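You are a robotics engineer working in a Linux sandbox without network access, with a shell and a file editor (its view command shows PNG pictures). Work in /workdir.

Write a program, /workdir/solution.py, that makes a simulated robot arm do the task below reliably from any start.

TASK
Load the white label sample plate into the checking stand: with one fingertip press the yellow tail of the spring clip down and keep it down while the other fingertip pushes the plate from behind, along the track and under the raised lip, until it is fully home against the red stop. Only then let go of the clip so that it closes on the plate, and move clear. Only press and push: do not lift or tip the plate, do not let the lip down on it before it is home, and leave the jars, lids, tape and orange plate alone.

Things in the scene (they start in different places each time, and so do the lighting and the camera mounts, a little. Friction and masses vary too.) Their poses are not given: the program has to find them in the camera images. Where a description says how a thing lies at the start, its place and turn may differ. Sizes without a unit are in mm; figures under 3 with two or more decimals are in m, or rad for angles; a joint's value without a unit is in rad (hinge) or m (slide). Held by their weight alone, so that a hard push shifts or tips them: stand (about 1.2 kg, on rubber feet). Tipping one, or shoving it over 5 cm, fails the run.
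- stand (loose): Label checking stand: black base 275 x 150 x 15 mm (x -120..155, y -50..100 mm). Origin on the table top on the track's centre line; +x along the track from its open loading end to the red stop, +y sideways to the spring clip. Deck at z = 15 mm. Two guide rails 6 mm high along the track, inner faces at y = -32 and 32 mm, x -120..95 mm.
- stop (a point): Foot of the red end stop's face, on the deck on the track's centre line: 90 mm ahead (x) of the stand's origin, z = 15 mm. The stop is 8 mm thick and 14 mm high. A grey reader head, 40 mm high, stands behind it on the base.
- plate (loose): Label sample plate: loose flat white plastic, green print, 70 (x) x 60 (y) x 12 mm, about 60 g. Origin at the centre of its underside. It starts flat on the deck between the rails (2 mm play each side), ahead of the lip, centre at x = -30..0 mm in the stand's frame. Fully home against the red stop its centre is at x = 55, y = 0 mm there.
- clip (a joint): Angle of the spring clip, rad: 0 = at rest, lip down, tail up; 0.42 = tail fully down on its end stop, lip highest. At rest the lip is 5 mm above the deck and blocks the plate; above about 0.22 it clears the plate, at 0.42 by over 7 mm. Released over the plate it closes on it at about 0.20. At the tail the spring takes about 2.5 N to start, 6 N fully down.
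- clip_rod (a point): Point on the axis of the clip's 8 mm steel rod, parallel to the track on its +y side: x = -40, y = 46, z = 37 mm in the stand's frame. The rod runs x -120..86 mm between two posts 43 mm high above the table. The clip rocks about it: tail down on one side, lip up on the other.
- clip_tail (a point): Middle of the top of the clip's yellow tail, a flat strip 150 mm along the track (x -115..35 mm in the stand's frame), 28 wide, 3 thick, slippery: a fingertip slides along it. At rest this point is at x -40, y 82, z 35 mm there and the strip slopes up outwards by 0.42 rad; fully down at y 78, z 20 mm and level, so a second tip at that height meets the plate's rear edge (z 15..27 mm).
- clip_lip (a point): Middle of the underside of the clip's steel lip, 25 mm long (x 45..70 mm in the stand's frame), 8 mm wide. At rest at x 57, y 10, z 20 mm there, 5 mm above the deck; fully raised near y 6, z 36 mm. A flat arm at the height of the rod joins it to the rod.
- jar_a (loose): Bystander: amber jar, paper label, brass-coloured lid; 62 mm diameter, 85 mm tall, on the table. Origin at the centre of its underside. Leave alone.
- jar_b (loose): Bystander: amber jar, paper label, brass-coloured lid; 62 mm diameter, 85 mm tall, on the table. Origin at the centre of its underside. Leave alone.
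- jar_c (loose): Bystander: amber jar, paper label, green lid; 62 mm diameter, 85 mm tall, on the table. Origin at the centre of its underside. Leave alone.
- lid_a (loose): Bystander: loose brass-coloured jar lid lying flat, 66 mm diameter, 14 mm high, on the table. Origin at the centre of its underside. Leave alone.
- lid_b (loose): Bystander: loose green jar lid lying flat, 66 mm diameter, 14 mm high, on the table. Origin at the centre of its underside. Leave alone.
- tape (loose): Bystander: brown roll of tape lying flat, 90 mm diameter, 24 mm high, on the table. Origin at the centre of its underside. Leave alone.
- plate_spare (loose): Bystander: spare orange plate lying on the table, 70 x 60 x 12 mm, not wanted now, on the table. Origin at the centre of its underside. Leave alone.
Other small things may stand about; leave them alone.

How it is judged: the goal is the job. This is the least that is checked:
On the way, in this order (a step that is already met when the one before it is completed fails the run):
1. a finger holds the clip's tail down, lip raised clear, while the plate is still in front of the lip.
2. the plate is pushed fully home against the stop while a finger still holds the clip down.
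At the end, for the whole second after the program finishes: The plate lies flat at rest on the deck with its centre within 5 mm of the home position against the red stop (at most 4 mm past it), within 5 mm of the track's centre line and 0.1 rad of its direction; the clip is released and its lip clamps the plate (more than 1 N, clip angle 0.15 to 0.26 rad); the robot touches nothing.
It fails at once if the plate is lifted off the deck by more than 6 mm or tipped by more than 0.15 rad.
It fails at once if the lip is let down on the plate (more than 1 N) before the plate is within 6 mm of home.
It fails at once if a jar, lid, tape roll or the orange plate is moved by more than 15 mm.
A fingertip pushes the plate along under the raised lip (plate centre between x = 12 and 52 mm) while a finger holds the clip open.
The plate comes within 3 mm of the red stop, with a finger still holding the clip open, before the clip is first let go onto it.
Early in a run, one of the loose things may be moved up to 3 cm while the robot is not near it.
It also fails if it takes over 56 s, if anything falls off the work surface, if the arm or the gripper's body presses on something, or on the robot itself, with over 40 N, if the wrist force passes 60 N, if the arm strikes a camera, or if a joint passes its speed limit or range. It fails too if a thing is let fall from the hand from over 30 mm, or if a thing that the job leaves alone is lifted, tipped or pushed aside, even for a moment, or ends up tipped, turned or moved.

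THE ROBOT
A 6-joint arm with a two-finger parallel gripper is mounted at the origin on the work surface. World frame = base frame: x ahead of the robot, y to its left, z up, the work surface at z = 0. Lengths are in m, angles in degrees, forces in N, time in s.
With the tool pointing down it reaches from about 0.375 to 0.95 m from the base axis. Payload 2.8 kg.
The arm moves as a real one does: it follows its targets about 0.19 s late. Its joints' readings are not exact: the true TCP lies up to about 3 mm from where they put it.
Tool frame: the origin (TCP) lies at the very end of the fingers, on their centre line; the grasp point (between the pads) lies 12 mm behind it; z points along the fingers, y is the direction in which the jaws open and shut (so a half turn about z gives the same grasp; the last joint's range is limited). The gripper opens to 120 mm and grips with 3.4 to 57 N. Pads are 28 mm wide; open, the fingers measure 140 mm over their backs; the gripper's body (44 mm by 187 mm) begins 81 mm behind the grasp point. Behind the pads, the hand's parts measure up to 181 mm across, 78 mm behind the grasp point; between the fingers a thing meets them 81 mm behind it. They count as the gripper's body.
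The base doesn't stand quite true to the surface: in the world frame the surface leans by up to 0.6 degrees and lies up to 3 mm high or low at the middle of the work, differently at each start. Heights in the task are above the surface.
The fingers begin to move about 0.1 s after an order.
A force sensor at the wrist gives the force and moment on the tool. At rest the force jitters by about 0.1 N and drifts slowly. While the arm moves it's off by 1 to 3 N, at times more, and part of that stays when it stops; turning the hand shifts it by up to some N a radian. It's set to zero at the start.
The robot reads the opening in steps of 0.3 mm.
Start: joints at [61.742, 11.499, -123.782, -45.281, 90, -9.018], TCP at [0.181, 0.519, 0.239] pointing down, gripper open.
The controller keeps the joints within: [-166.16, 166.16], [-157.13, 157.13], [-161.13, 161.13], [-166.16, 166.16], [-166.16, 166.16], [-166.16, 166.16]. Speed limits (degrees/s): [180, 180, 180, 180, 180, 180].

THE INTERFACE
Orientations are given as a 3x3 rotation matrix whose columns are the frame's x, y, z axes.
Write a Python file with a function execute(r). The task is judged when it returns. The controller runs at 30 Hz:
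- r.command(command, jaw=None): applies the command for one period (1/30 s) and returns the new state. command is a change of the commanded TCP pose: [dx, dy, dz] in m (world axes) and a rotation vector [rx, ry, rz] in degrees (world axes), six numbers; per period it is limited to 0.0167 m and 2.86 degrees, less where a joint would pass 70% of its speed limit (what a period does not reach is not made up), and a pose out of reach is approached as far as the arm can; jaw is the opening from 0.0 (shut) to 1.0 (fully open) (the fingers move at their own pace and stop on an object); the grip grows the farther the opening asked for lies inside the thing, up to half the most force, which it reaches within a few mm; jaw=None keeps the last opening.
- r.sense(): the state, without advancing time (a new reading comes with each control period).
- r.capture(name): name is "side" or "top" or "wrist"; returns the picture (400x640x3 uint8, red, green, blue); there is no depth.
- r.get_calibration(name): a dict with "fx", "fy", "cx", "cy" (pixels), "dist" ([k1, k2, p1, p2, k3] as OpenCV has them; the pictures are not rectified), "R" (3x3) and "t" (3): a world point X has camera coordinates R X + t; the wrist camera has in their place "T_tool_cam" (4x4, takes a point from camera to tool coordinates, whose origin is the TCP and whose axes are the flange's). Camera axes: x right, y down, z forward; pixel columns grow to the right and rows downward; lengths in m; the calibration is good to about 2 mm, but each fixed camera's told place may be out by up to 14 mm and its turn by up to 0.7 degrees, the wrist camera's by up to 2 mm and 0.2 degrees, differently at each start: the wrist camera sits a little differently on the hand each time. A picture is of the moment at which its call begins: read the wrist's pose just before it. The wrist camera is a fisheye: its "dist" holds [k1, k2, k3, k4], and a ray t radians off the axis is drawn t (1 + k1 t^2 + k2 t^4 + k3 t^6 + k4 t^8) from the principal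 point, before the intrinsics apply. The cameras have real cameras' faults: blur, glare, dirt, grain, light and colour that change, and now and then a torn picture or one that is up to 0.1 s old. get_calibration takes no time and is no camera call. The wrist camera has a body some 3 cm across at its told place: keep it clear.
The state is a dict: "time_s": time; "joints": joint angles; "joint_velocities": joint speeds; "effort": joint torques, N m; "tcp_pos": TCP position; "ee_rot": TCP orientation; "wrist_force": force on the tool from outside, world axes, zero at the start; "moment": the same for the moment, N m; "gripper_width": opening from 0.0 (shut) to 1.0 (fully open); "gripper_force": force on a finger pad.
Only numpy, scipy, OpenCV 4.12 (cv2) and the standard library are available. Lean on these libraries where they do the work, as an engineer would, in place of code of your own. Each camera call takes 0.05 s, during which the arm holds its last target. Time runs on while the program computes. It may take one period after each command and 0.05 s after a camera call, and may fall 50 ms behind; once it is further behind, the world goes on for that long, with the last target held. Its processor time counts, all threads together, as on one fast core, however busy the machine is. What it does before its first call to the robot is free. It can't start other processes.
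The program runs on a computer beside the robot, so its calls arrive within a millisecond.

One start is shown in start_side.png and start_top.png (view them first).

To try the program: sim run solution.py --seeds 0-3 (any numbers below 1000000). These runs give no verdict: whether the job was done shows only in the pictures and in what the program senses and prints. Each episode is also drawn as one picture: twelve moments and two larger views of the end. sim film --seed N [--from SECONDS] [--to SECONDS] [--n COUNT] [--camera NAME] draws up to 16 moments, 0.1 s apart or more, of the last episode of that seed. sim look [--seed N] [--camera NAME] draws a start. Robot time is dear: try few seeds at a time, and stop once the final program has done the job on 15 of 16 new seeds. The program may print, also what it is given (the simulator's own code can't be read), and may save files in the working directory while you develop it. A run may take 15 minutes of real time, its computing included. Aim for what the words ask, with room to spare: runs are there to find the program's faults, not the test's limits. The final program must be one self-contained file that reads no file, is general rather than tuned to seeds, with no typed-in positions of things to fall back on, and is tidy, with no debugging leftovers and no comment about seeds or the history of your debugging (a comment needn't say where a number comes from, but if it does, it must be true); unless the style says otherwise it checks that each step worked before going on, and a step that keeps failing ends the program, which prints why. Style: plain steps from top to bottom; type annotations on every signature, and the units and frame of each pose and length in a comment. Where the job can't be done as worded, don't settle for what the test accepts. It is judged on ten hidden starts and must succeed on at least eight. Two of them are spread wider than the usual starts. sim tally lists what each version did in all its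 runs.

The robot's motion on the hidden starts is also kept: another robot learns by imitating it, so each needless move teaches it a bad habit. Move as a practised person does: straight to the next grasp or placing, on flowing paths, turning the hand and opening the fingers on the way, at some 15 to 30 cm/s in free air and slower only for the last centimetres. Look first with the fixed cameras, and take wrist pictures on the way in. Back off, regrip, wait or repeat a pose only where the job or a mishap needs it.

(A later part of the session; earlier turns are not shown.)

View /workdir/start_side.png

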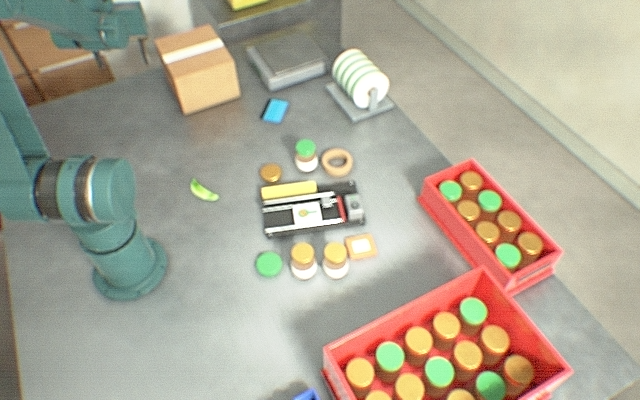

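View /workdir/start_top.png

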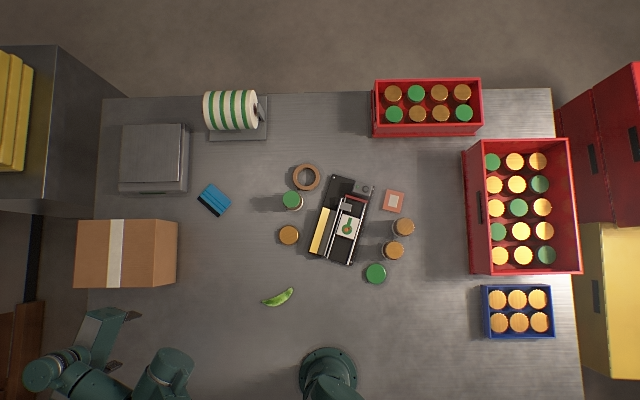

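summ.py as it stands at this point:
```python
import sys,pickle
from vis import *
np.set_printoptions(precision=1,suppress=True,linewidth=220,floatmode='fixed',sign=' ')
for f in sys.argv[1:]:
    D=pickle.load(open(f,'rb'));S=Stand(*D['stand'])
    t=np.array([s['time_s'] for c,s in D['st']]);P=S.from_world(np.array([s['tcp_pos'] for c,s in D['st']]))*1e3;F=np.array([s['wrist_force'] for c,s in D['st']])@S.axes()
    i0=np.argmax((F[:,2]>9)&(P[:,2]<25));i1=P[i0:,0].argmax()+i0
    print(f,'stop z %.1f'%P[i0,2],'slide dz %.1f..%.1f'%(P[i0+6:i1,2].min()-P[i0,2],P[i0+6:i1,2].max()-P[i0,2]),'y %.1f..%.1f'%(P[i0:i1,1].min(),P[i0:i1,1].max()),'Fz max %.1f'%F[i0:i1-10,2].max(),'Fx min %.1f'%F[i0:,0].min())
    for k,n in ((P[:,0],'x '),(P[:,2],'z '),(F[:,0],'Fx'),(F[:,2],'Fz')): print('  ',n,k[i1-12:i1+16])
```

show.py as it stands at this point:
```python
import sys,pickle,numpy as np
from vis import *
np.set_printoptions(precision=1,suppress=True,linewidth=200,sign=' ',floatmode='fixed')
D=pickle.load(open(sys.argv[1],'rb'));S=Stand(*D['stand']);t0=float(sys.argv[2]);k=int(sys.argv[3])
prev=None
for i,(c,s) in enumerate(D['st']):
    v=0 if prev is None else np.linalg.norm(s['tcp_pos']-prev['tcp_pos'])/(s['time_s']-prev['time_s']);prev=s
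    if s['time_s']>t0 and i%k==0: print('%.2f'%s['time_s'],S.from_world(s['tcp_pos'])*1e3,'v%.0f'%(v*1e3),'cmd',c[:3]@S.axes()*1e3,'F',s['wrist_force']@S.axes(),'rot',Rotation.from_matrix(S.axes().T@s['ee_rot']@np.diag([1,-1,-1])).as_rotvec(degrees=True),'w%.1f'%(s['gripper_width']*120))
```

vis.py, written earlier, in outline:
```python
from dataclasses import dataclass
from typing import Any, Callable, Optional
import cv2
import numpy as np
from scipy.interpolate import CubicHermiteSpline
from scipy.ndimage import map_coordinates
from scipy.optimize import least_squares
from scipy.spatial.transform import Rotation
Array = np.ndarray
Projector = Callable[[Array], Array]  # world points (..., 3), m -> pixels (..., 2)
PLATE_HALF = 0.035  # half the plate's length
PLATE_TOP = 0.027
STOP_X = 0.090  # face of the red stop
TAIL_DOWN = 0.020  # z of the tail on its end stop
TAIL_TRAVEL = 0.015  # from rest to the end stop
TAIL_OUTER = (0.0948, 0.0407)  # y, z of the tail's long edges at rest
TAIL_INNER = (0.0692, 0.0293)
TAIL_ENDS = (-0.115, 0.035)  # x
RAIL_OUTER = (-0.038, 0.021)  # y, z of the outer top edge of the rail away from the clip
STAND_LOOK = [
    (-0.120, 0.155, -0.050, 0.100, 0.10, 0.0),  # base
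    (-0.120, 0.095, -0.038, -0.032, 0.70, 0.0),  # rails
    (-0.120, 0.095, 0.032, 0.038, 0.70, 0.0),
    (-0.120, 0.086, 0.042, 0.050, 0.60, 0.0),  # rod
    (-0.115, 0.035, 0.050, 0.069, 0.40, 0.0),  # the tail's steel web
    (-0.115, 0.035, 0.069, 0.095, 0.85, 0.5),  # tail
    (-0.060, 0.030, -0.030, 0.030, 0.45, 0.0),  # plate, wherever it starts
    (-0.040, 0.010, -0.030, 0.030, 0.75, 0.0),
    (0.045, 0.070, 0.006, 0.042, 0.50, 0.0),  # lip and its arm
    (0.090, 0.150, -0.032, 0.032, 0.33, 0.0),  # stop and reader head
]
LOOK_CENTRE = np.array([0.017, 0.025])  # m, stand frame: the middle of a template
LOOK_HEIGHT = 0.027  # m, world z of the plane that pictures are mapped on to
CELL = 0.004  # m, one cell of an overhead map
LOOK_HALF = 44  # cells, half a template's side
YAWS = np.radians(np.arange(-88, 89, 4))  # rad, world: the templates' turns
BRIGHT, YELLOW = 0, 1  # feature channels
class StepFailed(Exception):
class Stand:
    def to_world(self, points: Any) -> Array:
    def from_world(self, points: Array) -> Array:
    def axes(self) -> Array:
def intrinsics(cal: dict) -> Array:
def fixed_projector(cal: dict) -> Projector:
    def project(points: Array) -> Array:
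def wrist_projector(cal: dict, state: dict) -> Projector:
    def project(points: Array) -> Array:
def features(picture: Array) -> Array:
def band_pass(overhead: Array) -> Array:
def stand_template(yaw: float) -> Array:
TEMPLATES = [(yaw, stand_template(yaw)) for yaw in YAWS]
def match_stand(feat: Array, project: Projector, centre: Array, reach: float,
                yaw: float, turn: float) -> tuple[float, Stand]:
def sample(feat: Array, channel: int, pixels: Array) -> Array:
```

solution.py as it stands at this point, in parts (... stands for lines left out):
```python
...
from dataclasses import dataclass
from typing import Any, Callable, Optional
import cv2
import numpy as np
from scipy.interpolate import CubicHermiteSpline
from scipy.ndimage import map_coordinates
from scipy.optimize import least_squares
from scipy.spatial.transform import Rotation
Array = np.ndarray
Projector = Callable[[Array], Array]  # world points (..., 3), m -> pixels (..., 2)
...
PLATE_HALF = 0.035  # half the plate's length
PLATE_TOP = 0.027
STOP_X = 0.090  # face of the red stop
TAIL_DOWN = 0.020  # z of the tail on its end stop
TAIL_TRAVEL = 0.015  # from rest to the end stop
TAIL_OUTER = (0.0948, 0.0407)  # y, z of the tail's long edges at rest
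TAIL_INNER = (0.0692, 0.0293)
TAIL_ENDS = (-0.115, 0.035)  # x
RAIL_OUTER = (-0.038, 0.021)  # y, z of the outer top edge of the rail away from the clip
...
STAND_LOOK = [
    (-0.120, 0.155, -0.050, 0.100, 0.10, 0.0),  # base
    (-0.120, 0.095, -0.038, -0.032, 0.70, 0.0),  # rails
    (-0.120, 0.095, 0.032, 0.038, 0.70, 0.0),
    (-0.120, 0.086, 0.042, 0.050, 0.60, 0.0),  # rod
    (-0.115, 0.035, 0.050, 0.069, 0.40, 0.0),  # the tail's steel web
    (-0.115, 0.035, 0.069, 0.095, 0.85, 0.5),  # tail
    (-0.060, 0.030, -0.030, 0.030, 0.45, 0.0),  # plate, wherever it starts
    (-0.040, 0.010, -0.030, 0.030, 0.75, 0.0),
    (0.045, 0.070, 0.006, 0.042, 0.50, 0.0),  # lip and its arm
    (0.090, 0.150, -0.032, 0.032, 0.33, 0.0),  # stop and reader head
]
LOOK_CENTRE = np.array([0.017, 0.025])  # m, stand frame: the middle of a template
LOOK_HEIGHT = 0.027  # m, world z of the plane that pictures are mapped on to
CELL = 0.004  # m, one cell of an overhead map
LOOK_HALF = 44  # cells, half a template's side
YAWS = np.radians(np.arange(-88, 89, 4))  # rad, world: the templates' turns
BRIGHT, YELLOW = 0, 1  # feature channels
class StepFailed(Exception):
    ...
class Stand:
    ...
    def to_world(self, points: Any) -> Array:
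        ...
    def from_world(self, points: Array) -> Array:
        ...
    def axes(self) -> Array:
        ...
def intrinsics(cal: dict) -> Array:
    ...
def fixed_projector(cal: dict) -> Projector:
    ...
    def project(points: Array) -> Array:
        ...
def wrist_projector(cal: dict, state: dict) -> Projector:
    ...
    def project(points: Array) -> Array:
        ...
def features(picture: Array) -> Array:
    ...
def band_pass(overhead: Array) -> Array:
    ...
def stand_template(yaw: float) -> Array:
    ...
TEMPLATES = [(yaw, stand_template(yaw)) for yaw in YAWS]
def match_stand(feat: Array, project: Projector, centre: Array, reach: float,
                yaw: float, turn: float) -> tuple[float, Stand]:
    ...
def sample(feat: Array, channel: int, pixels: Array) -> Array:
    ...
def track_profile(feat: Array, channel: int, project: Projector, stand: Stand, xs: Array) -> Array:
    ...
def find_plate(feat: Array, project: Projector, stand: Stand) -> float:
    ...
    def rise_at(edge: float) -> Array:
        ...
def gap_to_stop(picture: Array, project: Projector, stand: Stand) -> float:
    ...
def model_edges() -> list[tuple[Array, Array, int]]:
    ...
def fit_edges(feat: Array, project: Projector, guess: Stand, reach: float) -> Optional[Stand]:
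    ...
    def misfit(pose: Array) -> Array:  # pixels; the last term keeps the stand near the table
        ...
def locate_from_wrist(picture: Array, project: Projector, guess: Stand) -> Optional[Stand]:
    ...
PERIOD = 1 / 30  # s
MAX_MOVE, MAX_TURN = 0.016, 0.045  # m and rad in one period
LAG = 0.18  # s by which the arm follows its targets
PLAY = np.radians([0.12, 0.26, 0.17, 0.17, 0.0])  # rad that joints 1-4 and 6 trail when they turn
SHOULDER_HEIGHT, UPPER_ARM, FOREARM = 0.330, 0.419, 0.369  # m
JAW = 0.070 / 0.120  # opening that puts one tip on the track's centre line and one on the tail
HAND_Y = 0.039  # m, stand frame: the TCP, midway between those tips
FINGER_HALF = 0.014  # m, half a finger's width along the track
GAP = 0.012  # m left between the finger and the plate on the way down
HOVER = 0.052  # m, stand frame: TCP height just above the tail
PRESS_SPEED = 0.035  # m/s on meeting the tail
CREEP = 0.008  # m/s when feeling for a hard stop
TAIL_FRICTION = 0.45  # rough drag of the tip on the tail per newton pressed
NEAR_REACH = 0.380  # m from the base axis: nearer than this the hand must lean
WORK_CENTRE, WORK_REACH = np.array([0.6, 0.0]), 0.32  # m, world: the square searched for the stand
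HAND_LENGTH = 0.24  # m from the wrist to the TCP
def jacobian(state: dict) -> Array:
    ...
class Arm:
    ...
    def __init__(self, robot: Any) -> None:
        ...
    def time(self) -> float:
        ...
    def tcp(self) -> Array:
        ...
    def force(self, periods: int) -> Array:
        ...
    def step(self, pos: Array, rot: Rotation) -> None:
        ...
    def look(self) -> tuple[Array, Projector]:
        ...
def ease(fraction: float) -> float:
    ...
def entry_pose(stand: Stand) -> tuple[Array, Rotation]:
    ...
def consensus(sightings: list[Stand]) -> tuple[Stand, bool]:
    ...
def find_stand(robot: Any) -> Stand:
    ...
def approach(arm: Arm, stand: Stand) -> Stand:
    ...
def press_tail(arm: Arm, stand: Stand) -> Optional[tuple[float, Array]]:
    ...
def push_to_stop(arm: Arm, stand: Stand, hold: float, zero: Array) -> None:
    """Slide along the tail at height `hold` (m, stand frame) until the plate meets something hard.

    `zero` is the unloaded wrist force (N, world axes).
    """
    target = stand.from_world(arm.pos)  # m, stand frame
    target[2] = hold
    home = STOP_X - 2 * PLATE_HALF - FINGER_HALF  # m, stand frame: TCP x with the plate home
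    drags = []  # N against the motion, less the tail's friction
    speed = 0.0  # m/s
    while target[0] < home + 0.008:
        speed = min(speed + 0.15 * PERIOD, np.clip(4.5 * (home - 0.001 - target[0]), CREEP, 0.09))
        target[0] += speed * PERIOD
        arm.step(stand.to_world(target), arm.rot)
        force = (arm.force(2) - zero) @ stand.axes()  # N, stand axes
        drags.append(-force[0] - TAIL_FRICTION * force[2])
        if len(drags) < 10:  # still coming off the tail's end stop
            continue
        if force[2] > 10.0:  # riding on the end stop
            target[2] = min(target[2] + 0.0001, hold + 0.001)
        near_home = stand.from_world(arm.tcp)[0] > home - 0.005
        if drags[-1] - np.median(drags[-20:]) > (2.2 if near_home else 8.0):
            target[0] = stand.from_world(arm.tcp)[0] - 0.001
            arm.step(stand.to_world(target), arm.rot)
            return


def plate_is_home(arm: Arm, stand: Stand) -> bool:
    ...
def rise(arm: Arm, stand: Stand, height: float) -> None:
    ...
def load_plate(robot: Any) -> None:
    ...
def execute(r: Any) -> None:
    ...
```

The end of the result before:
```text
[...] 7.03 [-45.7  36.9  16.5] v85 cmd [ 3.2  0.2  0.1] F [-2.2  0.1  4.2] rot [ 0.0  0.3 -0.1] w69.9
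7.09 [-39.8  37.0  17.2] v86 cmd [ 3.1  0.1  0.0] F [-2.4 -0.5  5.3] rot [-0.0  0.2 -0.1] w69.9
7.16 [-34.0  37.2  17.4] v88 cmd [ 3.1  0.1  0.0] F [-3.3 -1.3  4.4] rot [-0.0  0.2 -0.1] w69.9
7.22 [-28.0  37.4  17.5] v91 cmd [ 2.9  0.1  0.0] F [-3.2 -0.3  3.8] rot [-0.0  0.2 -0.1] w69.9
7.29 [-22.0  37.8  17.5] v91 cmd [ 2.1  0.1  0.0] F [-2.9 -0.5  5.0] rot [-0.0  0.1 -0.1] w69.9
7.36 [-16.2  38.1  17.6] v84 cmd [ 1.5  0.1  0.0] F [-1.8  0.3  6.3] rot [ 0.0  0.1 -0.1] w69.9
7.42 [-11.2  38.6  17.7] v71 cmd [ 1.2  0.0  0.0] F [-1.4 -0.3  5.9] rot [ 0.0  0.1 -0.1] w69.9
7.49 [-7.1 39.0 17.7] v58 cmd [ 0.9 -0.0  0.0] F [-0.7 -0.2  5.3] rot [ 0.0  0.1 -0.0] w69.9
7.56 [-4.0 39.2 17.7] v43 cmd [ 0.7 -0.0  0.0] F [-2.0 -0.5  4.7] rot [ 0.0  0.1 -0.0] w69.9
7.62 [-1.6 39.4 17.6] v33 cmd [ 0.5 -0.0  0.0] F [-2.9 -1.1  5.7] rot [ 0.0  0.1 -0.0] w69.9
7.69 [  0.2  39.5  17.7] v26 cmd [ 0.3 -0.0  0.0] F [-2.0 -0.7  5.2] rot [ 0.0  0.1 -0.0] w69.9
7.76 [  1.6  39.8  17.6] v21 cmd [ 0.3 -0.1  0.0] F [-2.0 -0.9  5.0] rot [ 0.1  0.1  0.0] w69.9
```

```bash
cd /workdir; sim run solution.py --seeds 110-115 | grep -v -e drawn -e printed; python3 - <<'E'
import cv2,glob,numpy as np,os
ims=[]
for s in range(100,116):
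    f=sorted(glob.glob(f'pics/film_*_{s}.png'),key=os.path.getmtime)[0]
    im=cv2.resize(cv2.imread(f)[675:1075,:600],(480,320));cv2.putText(im,str(s),(400,25),0,.8,(0,255,255),2);ims.append(im)
cv2.imwrite('m.png',np.vstack([np.hstack(ims[i:i+4]) for i in range(0,16,4)]))
E
sim tally
```

View /workdir/m.png

```text
seed 110: ran (10.6 s, 0.18 s of it while the program computed)
  peaks (forces smoothed over 0.04 s; joint_speed as a share of its limit): {'wrist_N': 16.39, 'joint_speed': 0.21}
    The plate is home and the clip is released.
seed 111: ran (10.79 s, 0.11 s of it while the program computed)
  peaks (forces smoothed over 0.04 s; joint_speed as a share of its limit): {'wrist_N': 16.02, 'joint_speed': 0.24}
    The plate is home and the clip is released.
seed 112: ran (9.74 s, 0.16 s of it while the program computed)
  peaks (forces smoothed over 0.04 s; joint_speed as a share of its limit): {'wrist_N': 16.95, 'joint_speed': 0.26}
    The plate is home and the clip is released.
seed 113: ran (10.91 s, 0.16 s of it while the program computed)
  peaks (forces smoothed over 0.04 s; joint_speed as a share of its limit): {'wrist_N': 17.96, 'joint_speed': 0.27}
    The plate is home and the clip is released.
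seed 114: ran (11.62 s, 0.13 s of it while the program computed)
  peaks (forces smoothed over 0.04 s; joint_speed as a share of its limit): {'wrist_N': 33.95, 'joint_speed': 0.26}
    The plate is home and the clip is released.
seed 115: ran (10.33 s, 0.12 s of it while the program computed)
  peaks (forces smoothed over 0.04 s; joint_speed as a share of its limit): {'wrist_N': 14.45, 'joint_speed': 0.22}
    The plate is home and the clip is released.
6 run
version 1, probe0.py: 1 runs, on seeds 0; peak wrist force 0 N, highest fall 0 mm, largest shift of a thing to be left alone 0 mm
version 2, probe1.py: 2 runs, on seeds 1,11; peak wrist force 2 N, highest fall 0 mm, largest shift of a thing to be left alone 0 mm
version 3, dev.py: 1 runs, on seeds 1; peak wrist force 34 N, highest fall 0 mm, largest shift of a thing to be left alone 0 mm
version 4, dev.py: 1 runs, on seeds 1; peak wrist force 33 N, highest fall 0 mm, largest shift of a thing to be left alone 0 mm
version 5, dev.py: 1 runs, on seeds 11; peak wrist force 15 N, highest fall 0 mm, largest shift of a thing to be left alone 0 mm
version 6, dev.py: 4 runs, on seeds 2-5; peak wrist force 16 N, highest fall 0 mm, largest shift of a thing to be left alone 0 mm
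version 7, dev.py: 1 runs, on seeds 16; peak wrist force 15 N, highest fall 0 mm, largest shift of a thing to be left alone 0 mm
version 8, dev.py: 2 runs, on seeds 4,11; peak wrist force 19 N, highest fall 0 mm, largest shift of a thing to be left alone 0 mm
version 9, solution.py as it stands: 16 runs, on seeds 100-115; peak wrist force 34 N, highest fall 0 mm, largest shift of a thing to be left alone 0 mm
version 10, dev.py: 1 runs, on seeds 106; peak wrist force 28 N, highest fall 0 mm, largest shift of a thing to be left alone 0 mm
```

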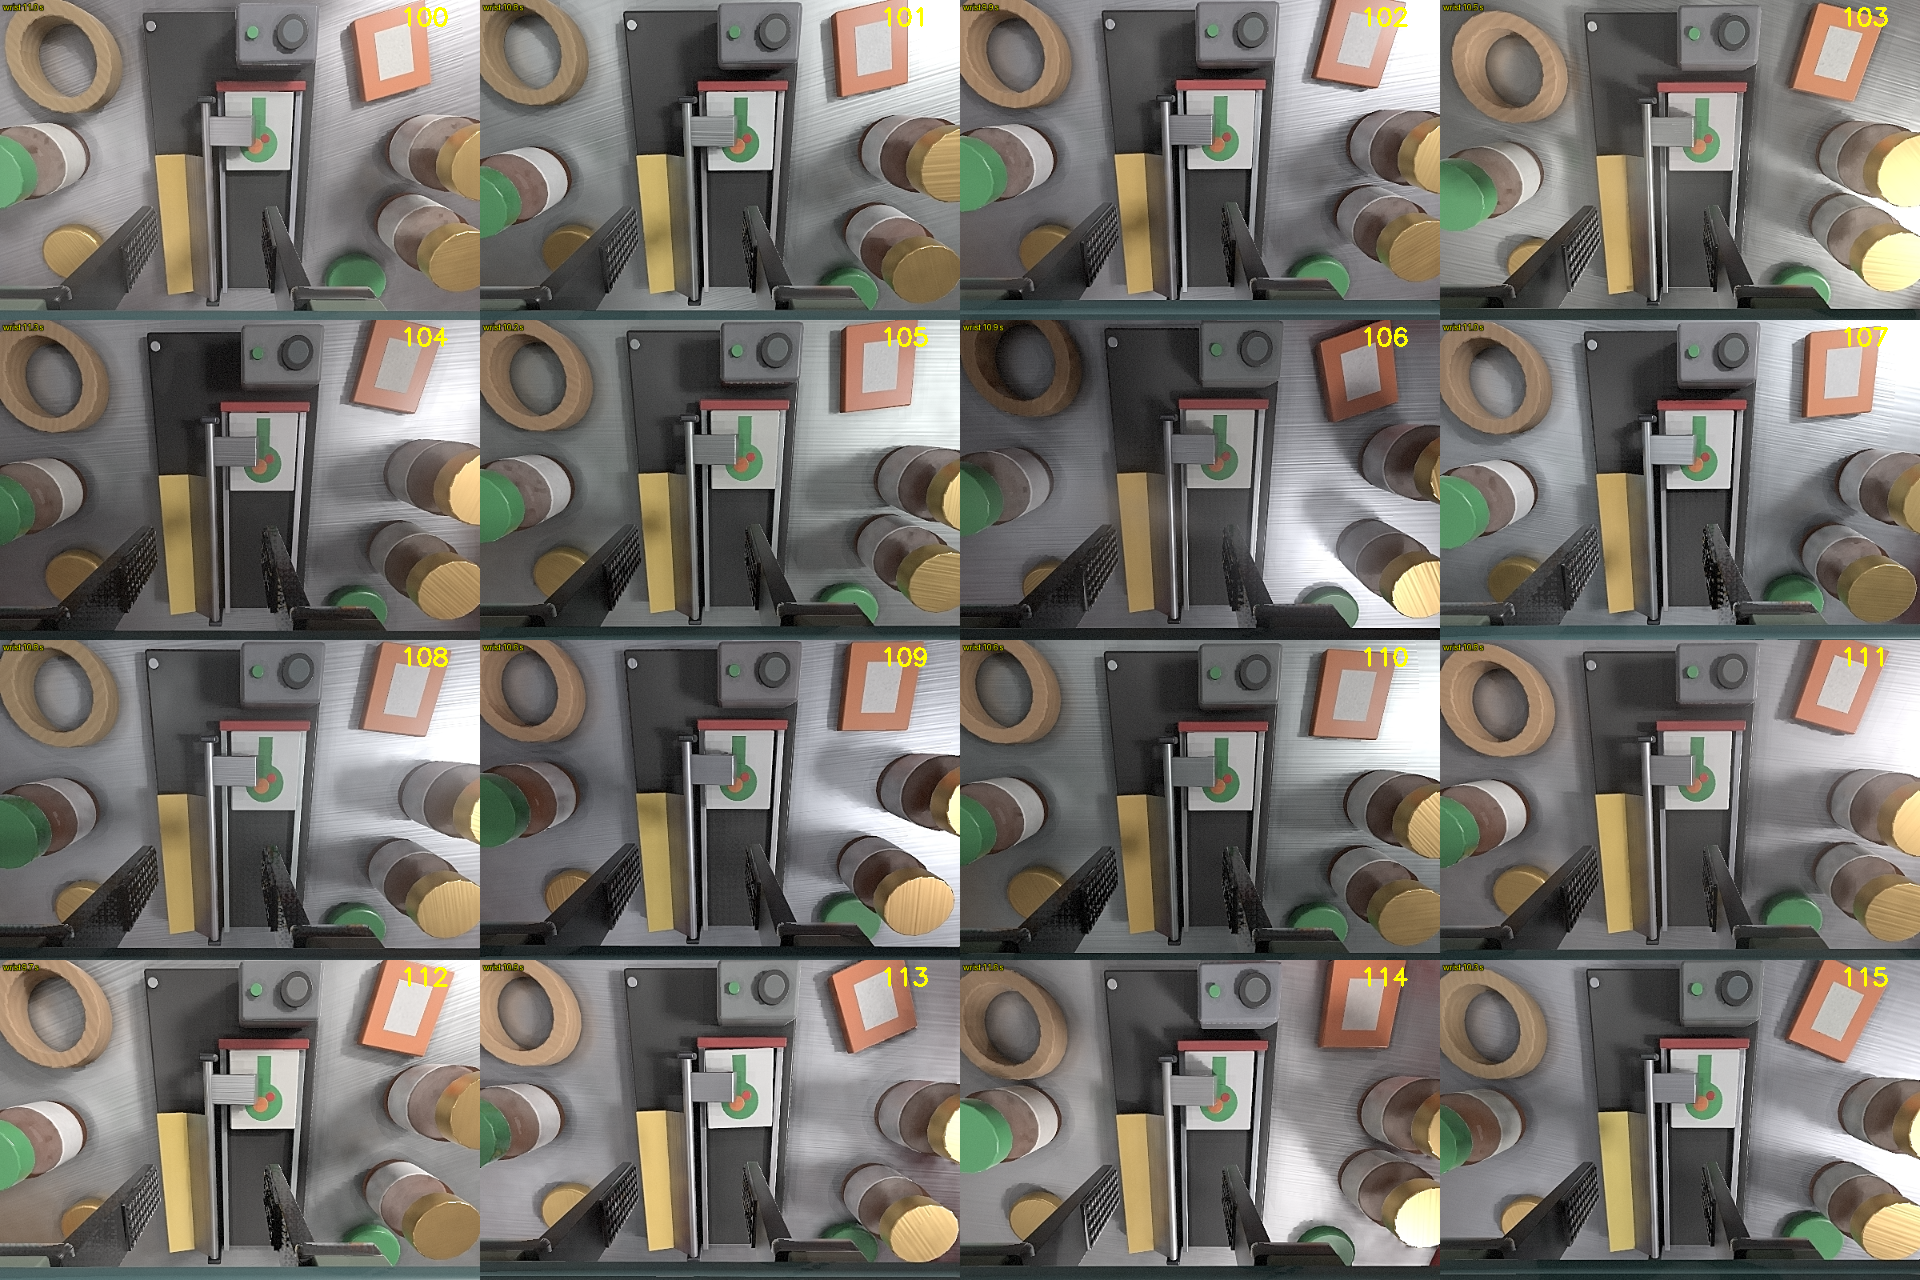

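```bash
cd /workdir; sim run dev.py --seeds 114; f=$(ls -t data/run*|head -1); python3 summ.py $f; python3 show.py $f 5.0 2 | head -50
```

```text
seed 114: ran (12.22 s, 0.12 s of it while the program computed)
  peaks (forces smoothed over 0.04 s; joint_speed as a share of its limit): {'wrist_N': 33.71, 'joint_speed': 0.26}
  printed:
      top [ 563. -207.    0.] 8
      see t=3.57 z=224 (array([ 575.6, -195.1,    2.4]), 8.1, -11.5)
      see t=3.75 z=213 (array([ 575.4, -195.3,    2.2]), 8.12, -11.5)
      see t=3.93 z=197 (array([ 575.8, -194.7,    1.7]), 8.54, -12.0)
      see t=4.12 z=177 (array([ 575.4, -194.8,    1.1]), 8.5, -12.0)
      see t=4.30 z=155 (array([ 576. , -194.5,    1.1]), 8.76, -12.5)
      see t=4.48 z=133 (array([ 575.6, -194.5,    0.6]), 8.7, -12.5)
       press_tail t=6.67 [-73.6  36.6  17.6] [-0.1  0.4  0.4]
       push_to_stop t=7.17 [-69.9  36.4  17. ] None
       gap nan
       gap nan
       gap nan
       push_to_stop t=9.42 [ 6.3 39.  18.7] None
       gap 0.5
       gap 0.5
    The plate is home and the clip is released.
       data/run_575_-194.pkl
seed 114 drawn, picture: /workdir/pics/film_31_114.png
1 run
data/run_575_-194.pkl stop z 17.6 slide dz -0.7..1.6 y 36.4..39.2 Fz max 31.0 Fx min -17.9
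   x  [ 6.0  6.1  6.1  6.2  6.2  6.3  6.3  6.3  6.3  6.3  6.3  6.3  6.3  6.3  6.3  6.2  6.2  6.0  5.7  5.3  4.8  4.4  3.1  1.7  0.9  0.7  0.7  0.8]
   z  [ 18.9  18.8  18.8  18.7  18.7  18.7  18.7  18.7  18.7  18.7  18.7  18.8  19.1  19.5  19.9  20.4  20.9  21.5  22.1  23.0  24.2  25.4  26.2  26.6  27.6  29.2  31.3  33.6]
   Fx [-3.4 -4.4 -5.6 -6.2 -7.4 -8.8 -9.4 -9.3 -9.2 -8.4 -6.3 -3.7 -2.5 -2.1 -0.5  1.1  2.6  2.1  1.9  1.6  1.3  1.9  0.2 -0.4 -0.2 -0.1 -0.9 -0.3]
   Fz [  5.5   6.4   7.6   8.6   9.6  10.9  11.4  11.1  11.2  10.5   9.3   6.0   5.7   6.0   6.0   4.3   3.8   4.0   4.2   3.6   3.4   3.0   0.8   0.4   0.3   0.5   0.8   0.6]
5.03 [-72.4  39.2  68.1] v97 cmd [-0.1 -0.0 -1.8] F [ 1.0  0.5  0.2] rot [ 0.1 -0.0 -0.1] w69.9
5.10 [-72.7  40.9  62.0] v92 cmd [-0.1 -0.1 -1.4] F [-1.0 -0.9  1.4] rot [ 0.2  0.1  0.0] w69.9
5.17 [-72.9  42.1  56.9] v76 cmd [-0.0 -0.3 -0.9] F [ 0.3 -0.1  0.1] rot [ 0.3  0.1  0.2] w69.9
5.23 [-73.2  43.1  52.7] v59 cmd [-0.0 -0.3 -1.0] F [-0.1  0.2 -0.4] rot [ 0.3  0.2  0.3] w69.9
5.30 [-73.4  43.5  49.6] v45 cmd [-0.0 -0.3 -1.0] F [-0.2 -0.0  0.5] rot [ 0.3  0.2  0.4] w69.9
5.37 [-72.8  43.0  47.5] v33 cmd [-0.0 -0.3 -0.9] F [-0.4  0.8  0.5] rot [ 0.3  0.1  0.4] w69.9
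5.43 [-71.8  42.3  45.8] v31 cmd [-0.1 -0.2 -1.0] F [ 0.1  0.2  0.3] rot [ 0.2  0.0  0.4] w69.9
5.50 [-71.3  41.9  43.9] v29 cmd [-0.2 -0.2 -1.1] F [-0.6  0.4  0.8] rot [ 0.1 -0.1  0.4] w69.9
5.57 [-71.0  41.8  41.9] v30 cmd [-0.2 -0.2 -1.1] F [-0.2  0.7  0.4] rot [ 0.1 -0.1  0.4] w69.9
5.63 [-70.9  41.6  39.9] v31 cmd [-0.2 -0.2 -1.1] F [-0.9  0.2  1.4] rot [ 0.1 -0.1  0.4] w69.9
5.70 [-70.9  41.7  37.7] v31 cmd [-0.2 -0.2 -1.1] F [ 0.3 -0.3  0.8] rot [ 0.1 -0.1  0.4] w69.9
5.77 [-70.9  41.7  35.6] v32 cmd [-0.2 -0.2 -1.1] F [ 0.4  0.2  0.6] rot [ 0.1 -0.1  0.4] w69.9
5.83 [-71.2  41.4  33.4] v36 cmd [-0.2 -0.2 -1.1] F [-0.4 -0.4  0.8] rot [ 0.1 -0.1  0.4] w69.9
5.90 [-71.2  40.4  31.7] v30 cmd [-0.2 -0.1 -1.2] F [ 0.0 -0.6  4.0] rot [ 0.0 -0.2  0.2] w69.9
5.97 [-71.5  39.4  29.6] v36 cmd [-0.2 -0.0 -1.2] F [ 0.2 -0.1  3.9] rot [ 0.0 -0.2  0.1] w69.9
6.03 [-71.8  38.6  27.5] v34 cmd [-0.1  0.1 -0.8] F [ 2.0  0.6  4.4] rot [-0.0 -0.2  0.1] w69.9
6.10 [-72.2  38.0  25.3] v33 cmd [-0.1  0.1 -0.6] F [ 2.1  0.1  5.2] rot [-0.1 -0.2 -0.0] w69.9
6.17 [-72.4  37.4  23.6] v26 cmd [-0.1  0.1 -0.5] F [ 2.0 -1.0  4.7] rot [-0.1 -0.2 -0.1] w69.9
6.23 [-72.8  37.0  22.1] v22 cmd [-0.1  0.2 -0.4] F [ 2.4 -1.2  5.0] rot [-0.2 -0.1 -0.1] w69.9
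6.30 [-72.8  36.6  21.2] v14 cmd [-0.0  0.2 -0.4] F [ 2.8 -1.8  6.2] rot [-0.2 -0.1 -0.1] w69.9
6.37 [-72.8  36.4  20.5] v11 cmd [-0.1  0.2 -0.4] F [ 2.8 -2.4  6.2] rot [-0.3 -0.1 -0.1] w69.9
6.43 [-72.9  36.2  19.9] v10 cmd [-0.1  0.2 -0.4] F [ 2.6 -2.9  7.1] rot [-0.3 -0.1 -0.1] w69.9
6.50 [-73.2  36.3  19.0] v14 cmd [-0.0  0.2 -0.3] F [ 1.8 -3.1  7.5] rot [-0.3 -0.1 -0.1] w69.9
6.57 [-73.5  36.5  18.3] v12 cmd [ 0.0  0.2 -0.3] F [ 1.6 -3.3  8.0] rot [-0.3 -0.0 -0.1] w69.9
6.63 [-73.7  36.6  17.6] v11 cmd [ 0.0  0.2 -0.3] F [ 0.9 -3.3  8.8] rot [-0.3 -0.0 -0.1] w69.9
6.70 [-73.6  36.6  17.5] v3 cmd [-1.6  1.5  5.9] F [-1.7 -2.3 14.6] rot [-0.3 -0.1 -0.1] w69.9
6.77 [-73.6  36.6  17.4] v2 cmd [ 0.3  0.3 -0.4] F [-1.9 -2.1 14.9] rot [-0.3 -0.1 -0.1] w69.9
6.83 [-73.6  36.6  17.6] v6 cmd [ 0.6  0.4 -0.7] F [-0.5 -2.3  9.9] rot [-0.3 -0.1 -0.1] w69.9
6.90 [-73.7  36.7  17.8] v3 cmd [ 0.8  0.5 -0.7] F [ 0.7 -2.7  8.5] rot [-0.2  0.0 -0.1] w69.9
6.97 [-73.6  36.6  17.4] v10 cmd [ 1.2  0.5 -0.6] F [-2.8 -1.8 13.3] rot [-0.2  0.1 -0.1] w69.9
7.03 [-73.4  36.5  17.1] v7 cmd [ 2.1  0.2  0.3] F [-9.7  1.0 22.1] rot [-0.1  0.3 -0.1] w69.9
7.10 [-72.9  36.4  16.8] v12 cmd [ 2.5  0.2  0.2] F [-17.9   1.0  31.0] rot [-0.2  0.6  0.0] w69.9
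7.17 [-69.9  36.4  17.0] v53 cmd [-15.3  -2.0   4.4] F [-16.5   0.9  28.9] rot [-0.2  0.6 -0.0] w69.9
7.38 [-67.5  38.6  19.2] v21 cmd [-0.8  2.1 -1.1] F [ 2.6 -0.3  5.7] rot [ 0.1 -0.1 -0.3] w69.9
7.45 [-68.6  39.0  18.9] v17 cmd [ 0.3 -0.0  0.0] F [ 2.8 -1.4  5.3] rot [ 0.1 -0.1 -0.2] w69.9
7.52 [-68.8  39.2  19.1] v4 cmd [ 0.8 -0.0  0.0] F [ 2.2 -1.8  6.0] rot [ 0.1 -0.1 -0.2] w69.9
7.58 [-68.8  39.2  19.0] v1 cmd [ 1.1 -0.0 -0.0] F [ 2.9 -1.7  6.1] rot [ 0.1 -0.1 -0.1] w69.9
7.65 [-68.8  39.2  19.0] v1 cmd [ 1.5 -0.0 -0.0] F [ 2.4 -1.7  6.1] rot [ 0.1 -0.1 -0.1] w69.9
7.72 [-68.8  39.2  19.0] v1 cmd [ 2.0 -0.0  0.0] F [ 2.1 -1.6  6.1] rot [ 0.1 -0.1 -0.1] w69.9
7.78 [-68.6  38.9  18.4] v15 cmd [ 2.6  0.0  0.0] F [-3.1 -0.9  6.3] rot [ 0.1  0.1 -0.0] w69.9
7.85 [-66.3  39.1  18.1] v49 cmd [ 3.1  0.0  0.1] F [-3.2 -0.7  5.4] rot [ 0.2  0.2 -0.0] w69.9
7.92 [-61.9  39.2  18.4] v69 cmd [ 3.3 -0.0  0.0] F [-2.2  0.6  5.5] rot [ 0.2  0.2 -0.0] w69.9
7.98 [-57.0  39.0  18.3] v75 cmd [ 3.2  0.0  0.0] F [-3.3 -0.6  5.0] rot [ 0.1  0.2 -0.0] w69.9
8.05 [-51.1  39.0  18.4] v89 cmd [ 3.2  0.0  0.0] F [-3.0 -1.2  5.6] rot [ 0.1  0.2 -0.0] w69.9
8.12 [-45.1  38.9  18.5] v92 cmd [ 3.2  0.0  0.0] F [-3.4 -0.1  6.1] rot [ 0.1  0.1 -0.0] w69.9
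8.18 [-38.8  38.9  18.5] v95 cmd [ 3.2  0.0  0.0] F [-3.1  0.1  5.3] rot [ 0.1  0.1  0.0] w69.9
8.25 [-32.5  38.9  18.6] v95 cmd [ 3.2  0.0  0.0] F [-3.5  0.2  4.8] rot [ 0.1  0.1  0.0] w69.9
8.32 [-26.2  38.9  18.5] v94 cmd [ 2.6  0.0  0.0] F [-2.7 -0.5  4.9] rot [ 0.1  0.1  0.0] w69.9
8.38 [-20.0  39.0  18.6] v92 cmd [ 1.9  0.0  0.0] F [-2.1  1.3  4.2] rot [ 0.0  0.1  0.0] w69.9
8.45 [-14.3  38.9  18.7] v82 cmd [ 1.4  0.0  0.0] F [-2.4  0.9  5.4] rot [ 0.0  0.0  0.0] w69.9
```

```bash
cd /workdir; python3 - <<'E'
s=open('mot.py').read()
s=s.replace("""    target[2] = hold
    home =""","""    home =""")
s=s.replace("""    speed = 0.0  # m/s
""","""    speed = 0.0  # m/s
    relief = 0.002  # m above `hold`, fading: the tip dips while the joints set off
""")
s=s.replace("""        target[0] += speed * PERIOD
        arm.step(stand.to_world(target), arm.rot)
""","""        target[0] += speed * PERIOD
        target[2] = hold + relief
        arm.step(stand.to_world(target), arm.rot)
""")
a=s.index("        if force[2] > 10.0");b=s.index("            target[0] = stand.from_world(arm.tcp)[0] - 0.001")
s=s[:a]+'''        relief = min(relief + 0.0001, 0.002) if force[2] > 10.0 else 0.75 * relief
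        near_home = stand.from_world(arm.tcp)[0] > home - 0.005
        at_stop = near_home and drags[-1] - np.median(drags[-20:]) > 2.2
        if at_stop or drags[-1] > 8.0:  # home, or blocked on the way
'''+s[b:]
s=s.replace("# m above `hold`, fading: the tip dips while the joints set off","# m above `hold`: kept while the joints set off or the tail bottoms out, else fading")
open('mot.py','w').write(s)
E
cat vis.py mot.py > solution.py; cat solution.py harness.py > dev.py; sim run dev.py --seeds 114,106,112 | grep -v -e 'see t' -e drawn; for f in $(ls -t data/run*|head -3); do python3 summ.py $f | head -1; python3 - $f <<'E'
import sys,pickle
from vis import *
D=pickle.load(open(sys.argv[1],'rb'));S=Stand(*D['stand'])
P=S.from_world(np.array([s['tcp_pos'] for c,s in D['st']]))*1e3;F=np.array([s['wrist_force'] for c,s in D['st']])
i=np.argmax((F[:,2]>9)&(P[:,2]<25));print(S.plate_x,[(round(p[0]),round(float(p[2]-P[i,2]),1)) for p in P[i:i+44:2]])
E
done
```

```text
seed 114: ran (11.63 s, 0.12 s of it while the program computed)
  peaks (forces smoothed over 0.04 s; joint_speed as a share of its limit): {'wrist_N': 15.82, 'joint_speed': 0.26}
  printed:
      top [ 563. -207.    0.] 8
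       press_tail t=6.67 [-73.6  36.6  17.6] [-0.1  0.4  0.4]
       push_to_stop t=8.83 [ 6.6 39.  18.7] None
       gap 0.5
       gap 0.5
    The plate is home and the clip is released.
       data/run_575_-194.pkl
seed 106: ran (11.02 s, 0.17 s of it while the program computed)
  peaks (forces smoothed over 0.04 s; joint_speed as a share of its limit): {'wrist_N': 15.82, 'joint_speed': 0.22}
  printed:
      top [615. -89.   0.] 0
       press_tail t=6.36 [-62.2  36.3  15.7] [ 0.6 -0.2  0.2]
       push_to_stop t=8.22 [ 5.3 39.1 16.9] None
       gap 0.5
       gap 0.75
    The plate is home and the clip is released.
       data/run_614_-84.pkl
seed 112: ran (9.62 s, 0.11 s of it while the program computed)
  peaks (forces smoothed over 0.04 s; joint_speed as a share of its limit): {'wrist_N': 19.13, 'joint_speed': 0.26}
  printed:
      top [471. 162.   0.] -20
       press_tail t=4.69 [-88.9  40.   16. ] [0.3 0.3 0.5]
       push_to_stop t=6.83 [ 5.4 39.3 18.3] None
       gap 1.0
       gap 0.75
    The plate is home and the clip is released.
       data/run_472_144.pkl
3 run
data/run_614_-84.pkl stop z 15.7 slide dz -0.3..3.1 y 36.2..39.2 Fz max 15.3 Fx min -9.1
-0.0019999999999999463 [(-62, 0.0), (-62, -0.1), (-62, 0.0), (-62, 0.9), (-62, 0.7), (-62, 0.0), (-62, -0.2), (-59, -0.2), (-56, 0.0), (-51, 1.1), (-46, 2.5), (-39, 3.1), (-33, 3.0), (-27, 2.8), (-21, 2.4), (-16, 2.2), (-11, 2.0), (-7, 1.8), (-4, 1.7), (-1, 1.5), (0, 1.5), (2, 1.4)]
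data/run_472_144.pkl stop z 16.0 slide dz 1.5..3.1 y 38.7..41.1 Fz max 14.0 Fx min -11.0
-0.02799999999999997 [(-89, 0.0), (-89, -0.2), (-89, 0.1), (-89, 1.7), (-88, 2.6), (-87, 3.0), (-85, 3.1), (-82, 2.7), (-79, 2.0), (-75, 1.7), (-70, 1.5), (-64, 2.1), (-59, 2.4), (-53, 2.5), (-47, 2.5), (-41, 2.4), (-35, 2.3), (-29, 2.1), (-23, 2.0), (-17, 2.0), (-12, 2.1), (-7, 2.1)]
data/run_575_-194.pkl stop z 17.6 slide dz -0.1..1.8 y 36.5..39.1 Fz max 16.6 Fx min -10.1
-0.012499999999999956 [(-74, 0.0), (-74, -0.2), (-74, 0.0), (-74, 1.0), (-74, 1.4), (-74, 0.7), (-73, 0.0), (-71, -0.0), (-67, 0.1), (-62, 0.9), (-56, 1.7), (-51, 1.8), (-45, 1.8), (-39, 1.7), (-32, 1.6), (-26, 1.5), (-20, 1.5), (-14, 1.5), (-10, 1.5), (-6, 1.4), (-3, 1.3), (-1, 1.3)]
```

```bash
cd /workdir; for r in 200-207 208-215; do sim run solution.py --seeds $r | grep -v -e drawn -e printed | sed 's/peaks (.*limit)//' | paste - - -; done; python3 - <<'E'
import cv2,glob,numpy as np,os
ims=[]
for s in range(200,216):
    f=sorted(glob.glob(f'pics/film_*_{s}.png'),key=os.path.getmtime)[0]
    im=cv2.resize(cv2.imread(f)[675:1075,:600],(480,320));cv2.putText(im,str(s),(400,25),0,.8,(0,255,255),2);ims.append(im)
cv2.imwrite('m.png',np.vstack([np.hstack(ims[i:i+4]) for i in range(0,16,4)]))
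E
sim tally | tail -2; sed -n '/^def push_to_stop/,/^def plate_is/p' solution.py; grep -n "print\|open(" solution.py
```

View /workdir/m.png

```text
seed 200: ran (9.93 s, 0.15 s of it while the program computed)	  : {'wrist_N': 15.28, 'joint_speed': 0.2}	    The plate is home and the clip is released.
seed 201: ran (10.45 s, 0.13 s of it while the program computed)	  : {'wrist_N': 13.52, 'joint_speed': 0.22}	    The plate is home and the clip is released.
seed 202: ran (10.82 s, 0.14 s of it while the program computed)	  : {'wrist_N': 15.49, 'joint_speed': 0.27}	    The plate is home and the clip is released.
seed 203: ran (10.18 s, 0.13 s of it while the program computed)	  : {'wrist_N': 16.08, 'joint_speed': 0.21}	    The plate is home and the clip is released.
seed 204: ran (10.72 s, 0.11 s of it while the program computed)	  : {'wrist_N': 15.61, 'joint_speed': 0.2}	    The plate is home and the clip is released.
seed 205: ran (10.65 s, 0.1 s of it while the program computed)	  : {'wrist_N': 16.41, 'joint_speed': 0.24}	    The plate is home and the clip is released.
seed 206: ran (10.19 s, 0.11 s of it while the program computed)	  : {'wrist_N': 17.38, 'joint_speed': 0.24}	    The plate is home and the clip is released.
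seed 207: ran (10.22 s, 0.14 s of it while the program computed)	  : {'wrist_N': 15.21, 'joint_speed': 0.23}	    The plate is home and the clip is released.
8 run		
seed 208: ran (10.43 s, 0.15 s of it while the program computed)	  : {'wrist_N': 15.17, 'joint_speed': 0.21}	    The plate is home and the clip is released.
seed 209: ran (10.12 s, 0.2 s of it while the program computed)	  : {'wrist_N': 16.75, 'joint_speed': 0.23}	    The plate is home and the clip is released.
seed 210: ran (10.41 s, 0.16 s of it while the program computed)	  : {'wrist_N': 17.4, 'joint_speed': 0.21}	    The plate is home and the clip is released.
seed 211: ran (10.42 s, 0.17 s of it while the program computed)	  : {'wrist_N': 14.88, 'joint_speed': 0.22}	    The plate is home and the clip is released.
seed 212: ran (11.72 s, 0.13 s of it while the program computed)	  : {'wrist_N': 14.44, 'joint_speed': 0.29}	    The plate is home and the clip is released.
seed 213: ran (10.22 s, 0.14 s of it while the program computed)	  : {'wrist_N': 15.35, 'joint_speed': 0.2}	    The plate is home and the clip is released.
seed 214: ran (10.88 s, 0.13 s of it while the program computed)	  : {'wrist_N': 16.88, 'joint_speed': 0.26}	    The plate is home and the clip is released.
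seed 215: ran (10.42 s, 0.13 s of it while the program computed)	  : {'wrist_N': 14.46, 'joint_speed': 0.25}	    The plate is home and the clip is released.
8 run		
version 11, dev.py: 3 runs, on seeds 106,112,114; peak wrist force 19 N, highest fall 0 mm, largest shift of a thing to be left alone 0 mm
version 12, solution.py as it stands: 16 runs, on seeds 200-215; peak wrist force 17 N, highest fall 0 mm, largest shift of a thing to be left alone 0 mm
def push_to_stop(arm: Arm, stand: Stand, hold: float, zero: Array) -> None:
    """Slide along the tail at height `hold` (m, stand frame) until the plate meets something hard.

    `zero` is the unloaded wrist force (N, world axes).
    """
    target = stand.from_world(arm.pos)  # m, stand frame
    home = STOP_X - 2 * PLATE_HALF - FINGER_HALF  # m, stand frame: TCP x with the plate home
    drags = []  # N against the motion, less the tail's friction
    speed = 0.0  # m/s
    relief = 0.002  # m above `hold`: kept while the joints set off or the tail bottoms out, else fading
    while target[0] < home + 0.008:
        speed = min(speed + 0.15 * PERIOD, np.clip(4.5 * (home - 0.001 - target[0]), CREEP, 0.09))
        target[0] += speed * PERIOD
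        target[2] = hold + relief
        arm.step(stand.to_world(target), arm.rot)
        force = (arm.force(2) - zero) @ stand.axes()  # N, stand axes
        drags.append(-force[0] - TAIL_FRICTION * force[2])
        if len(drags) < 10:  # still coming off the tail's end stop
            continue
        relief = min(relief + 0.0001, 0.002) if force[2] > 10.0 else 0.75 * relief
        near_home = stand.from_world(arm.tcp)[0] > home - 0.005
        at_stop = near_home and drags[-1] - np.median(drags[-20:]) > 2.2
        if at_stop or drags[-1] > 8.0:  # home, or blocked on the way
            target[0] = stand.from_world(arm.tcp)[0] - 0.001
            arm.step(stand.to_world(target), arm.rot)
            return


def plate_is_home(arm: Arm, stand: Stand) -> bool:
169:    """A channel's values along the track at `xs` (m, stand frame), beside the lip and the print."""
528:        print("The plate is home and the clip is released.")
530:        print(f"Stopped: {why}.")
```

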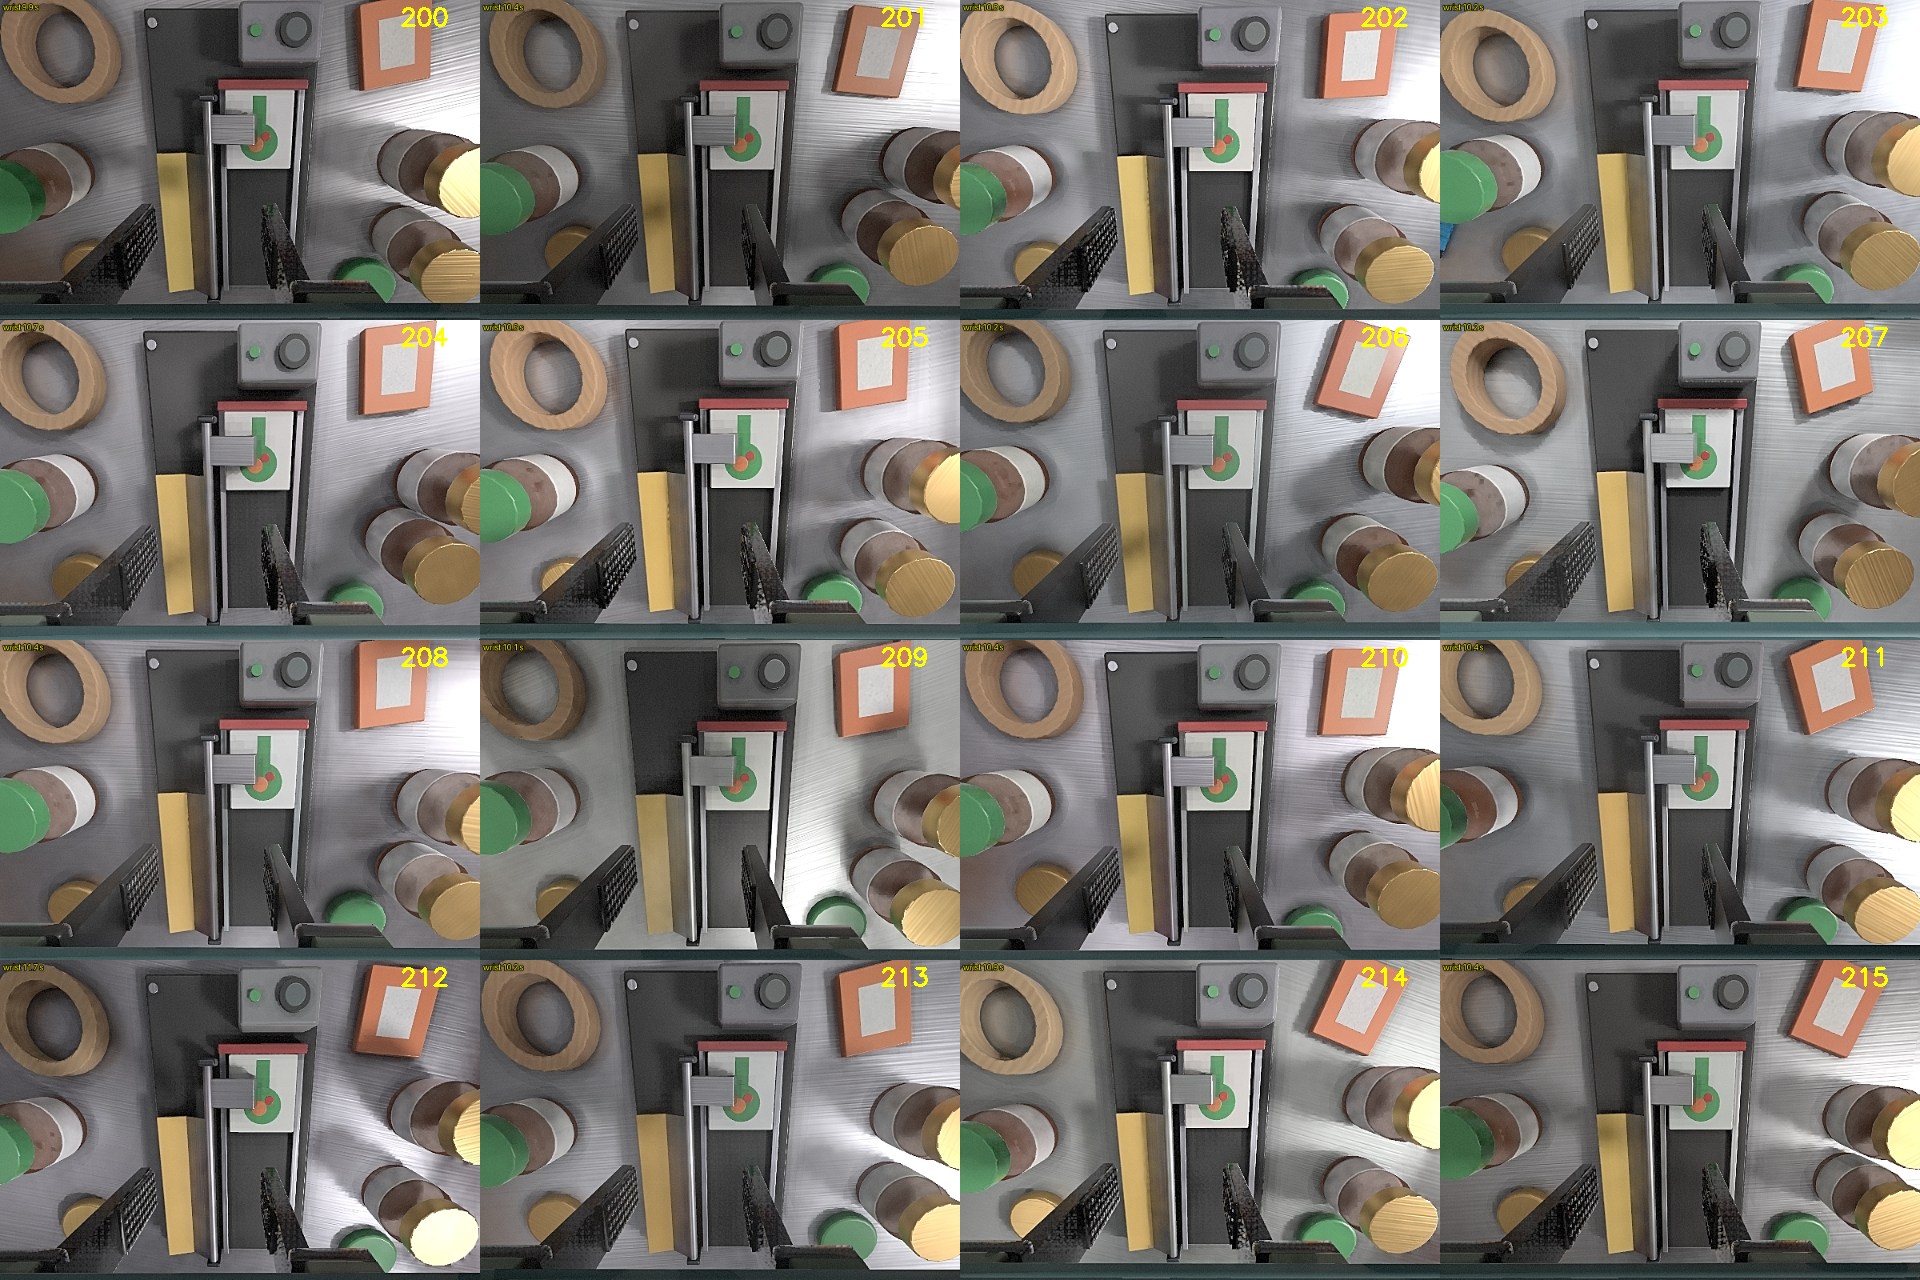

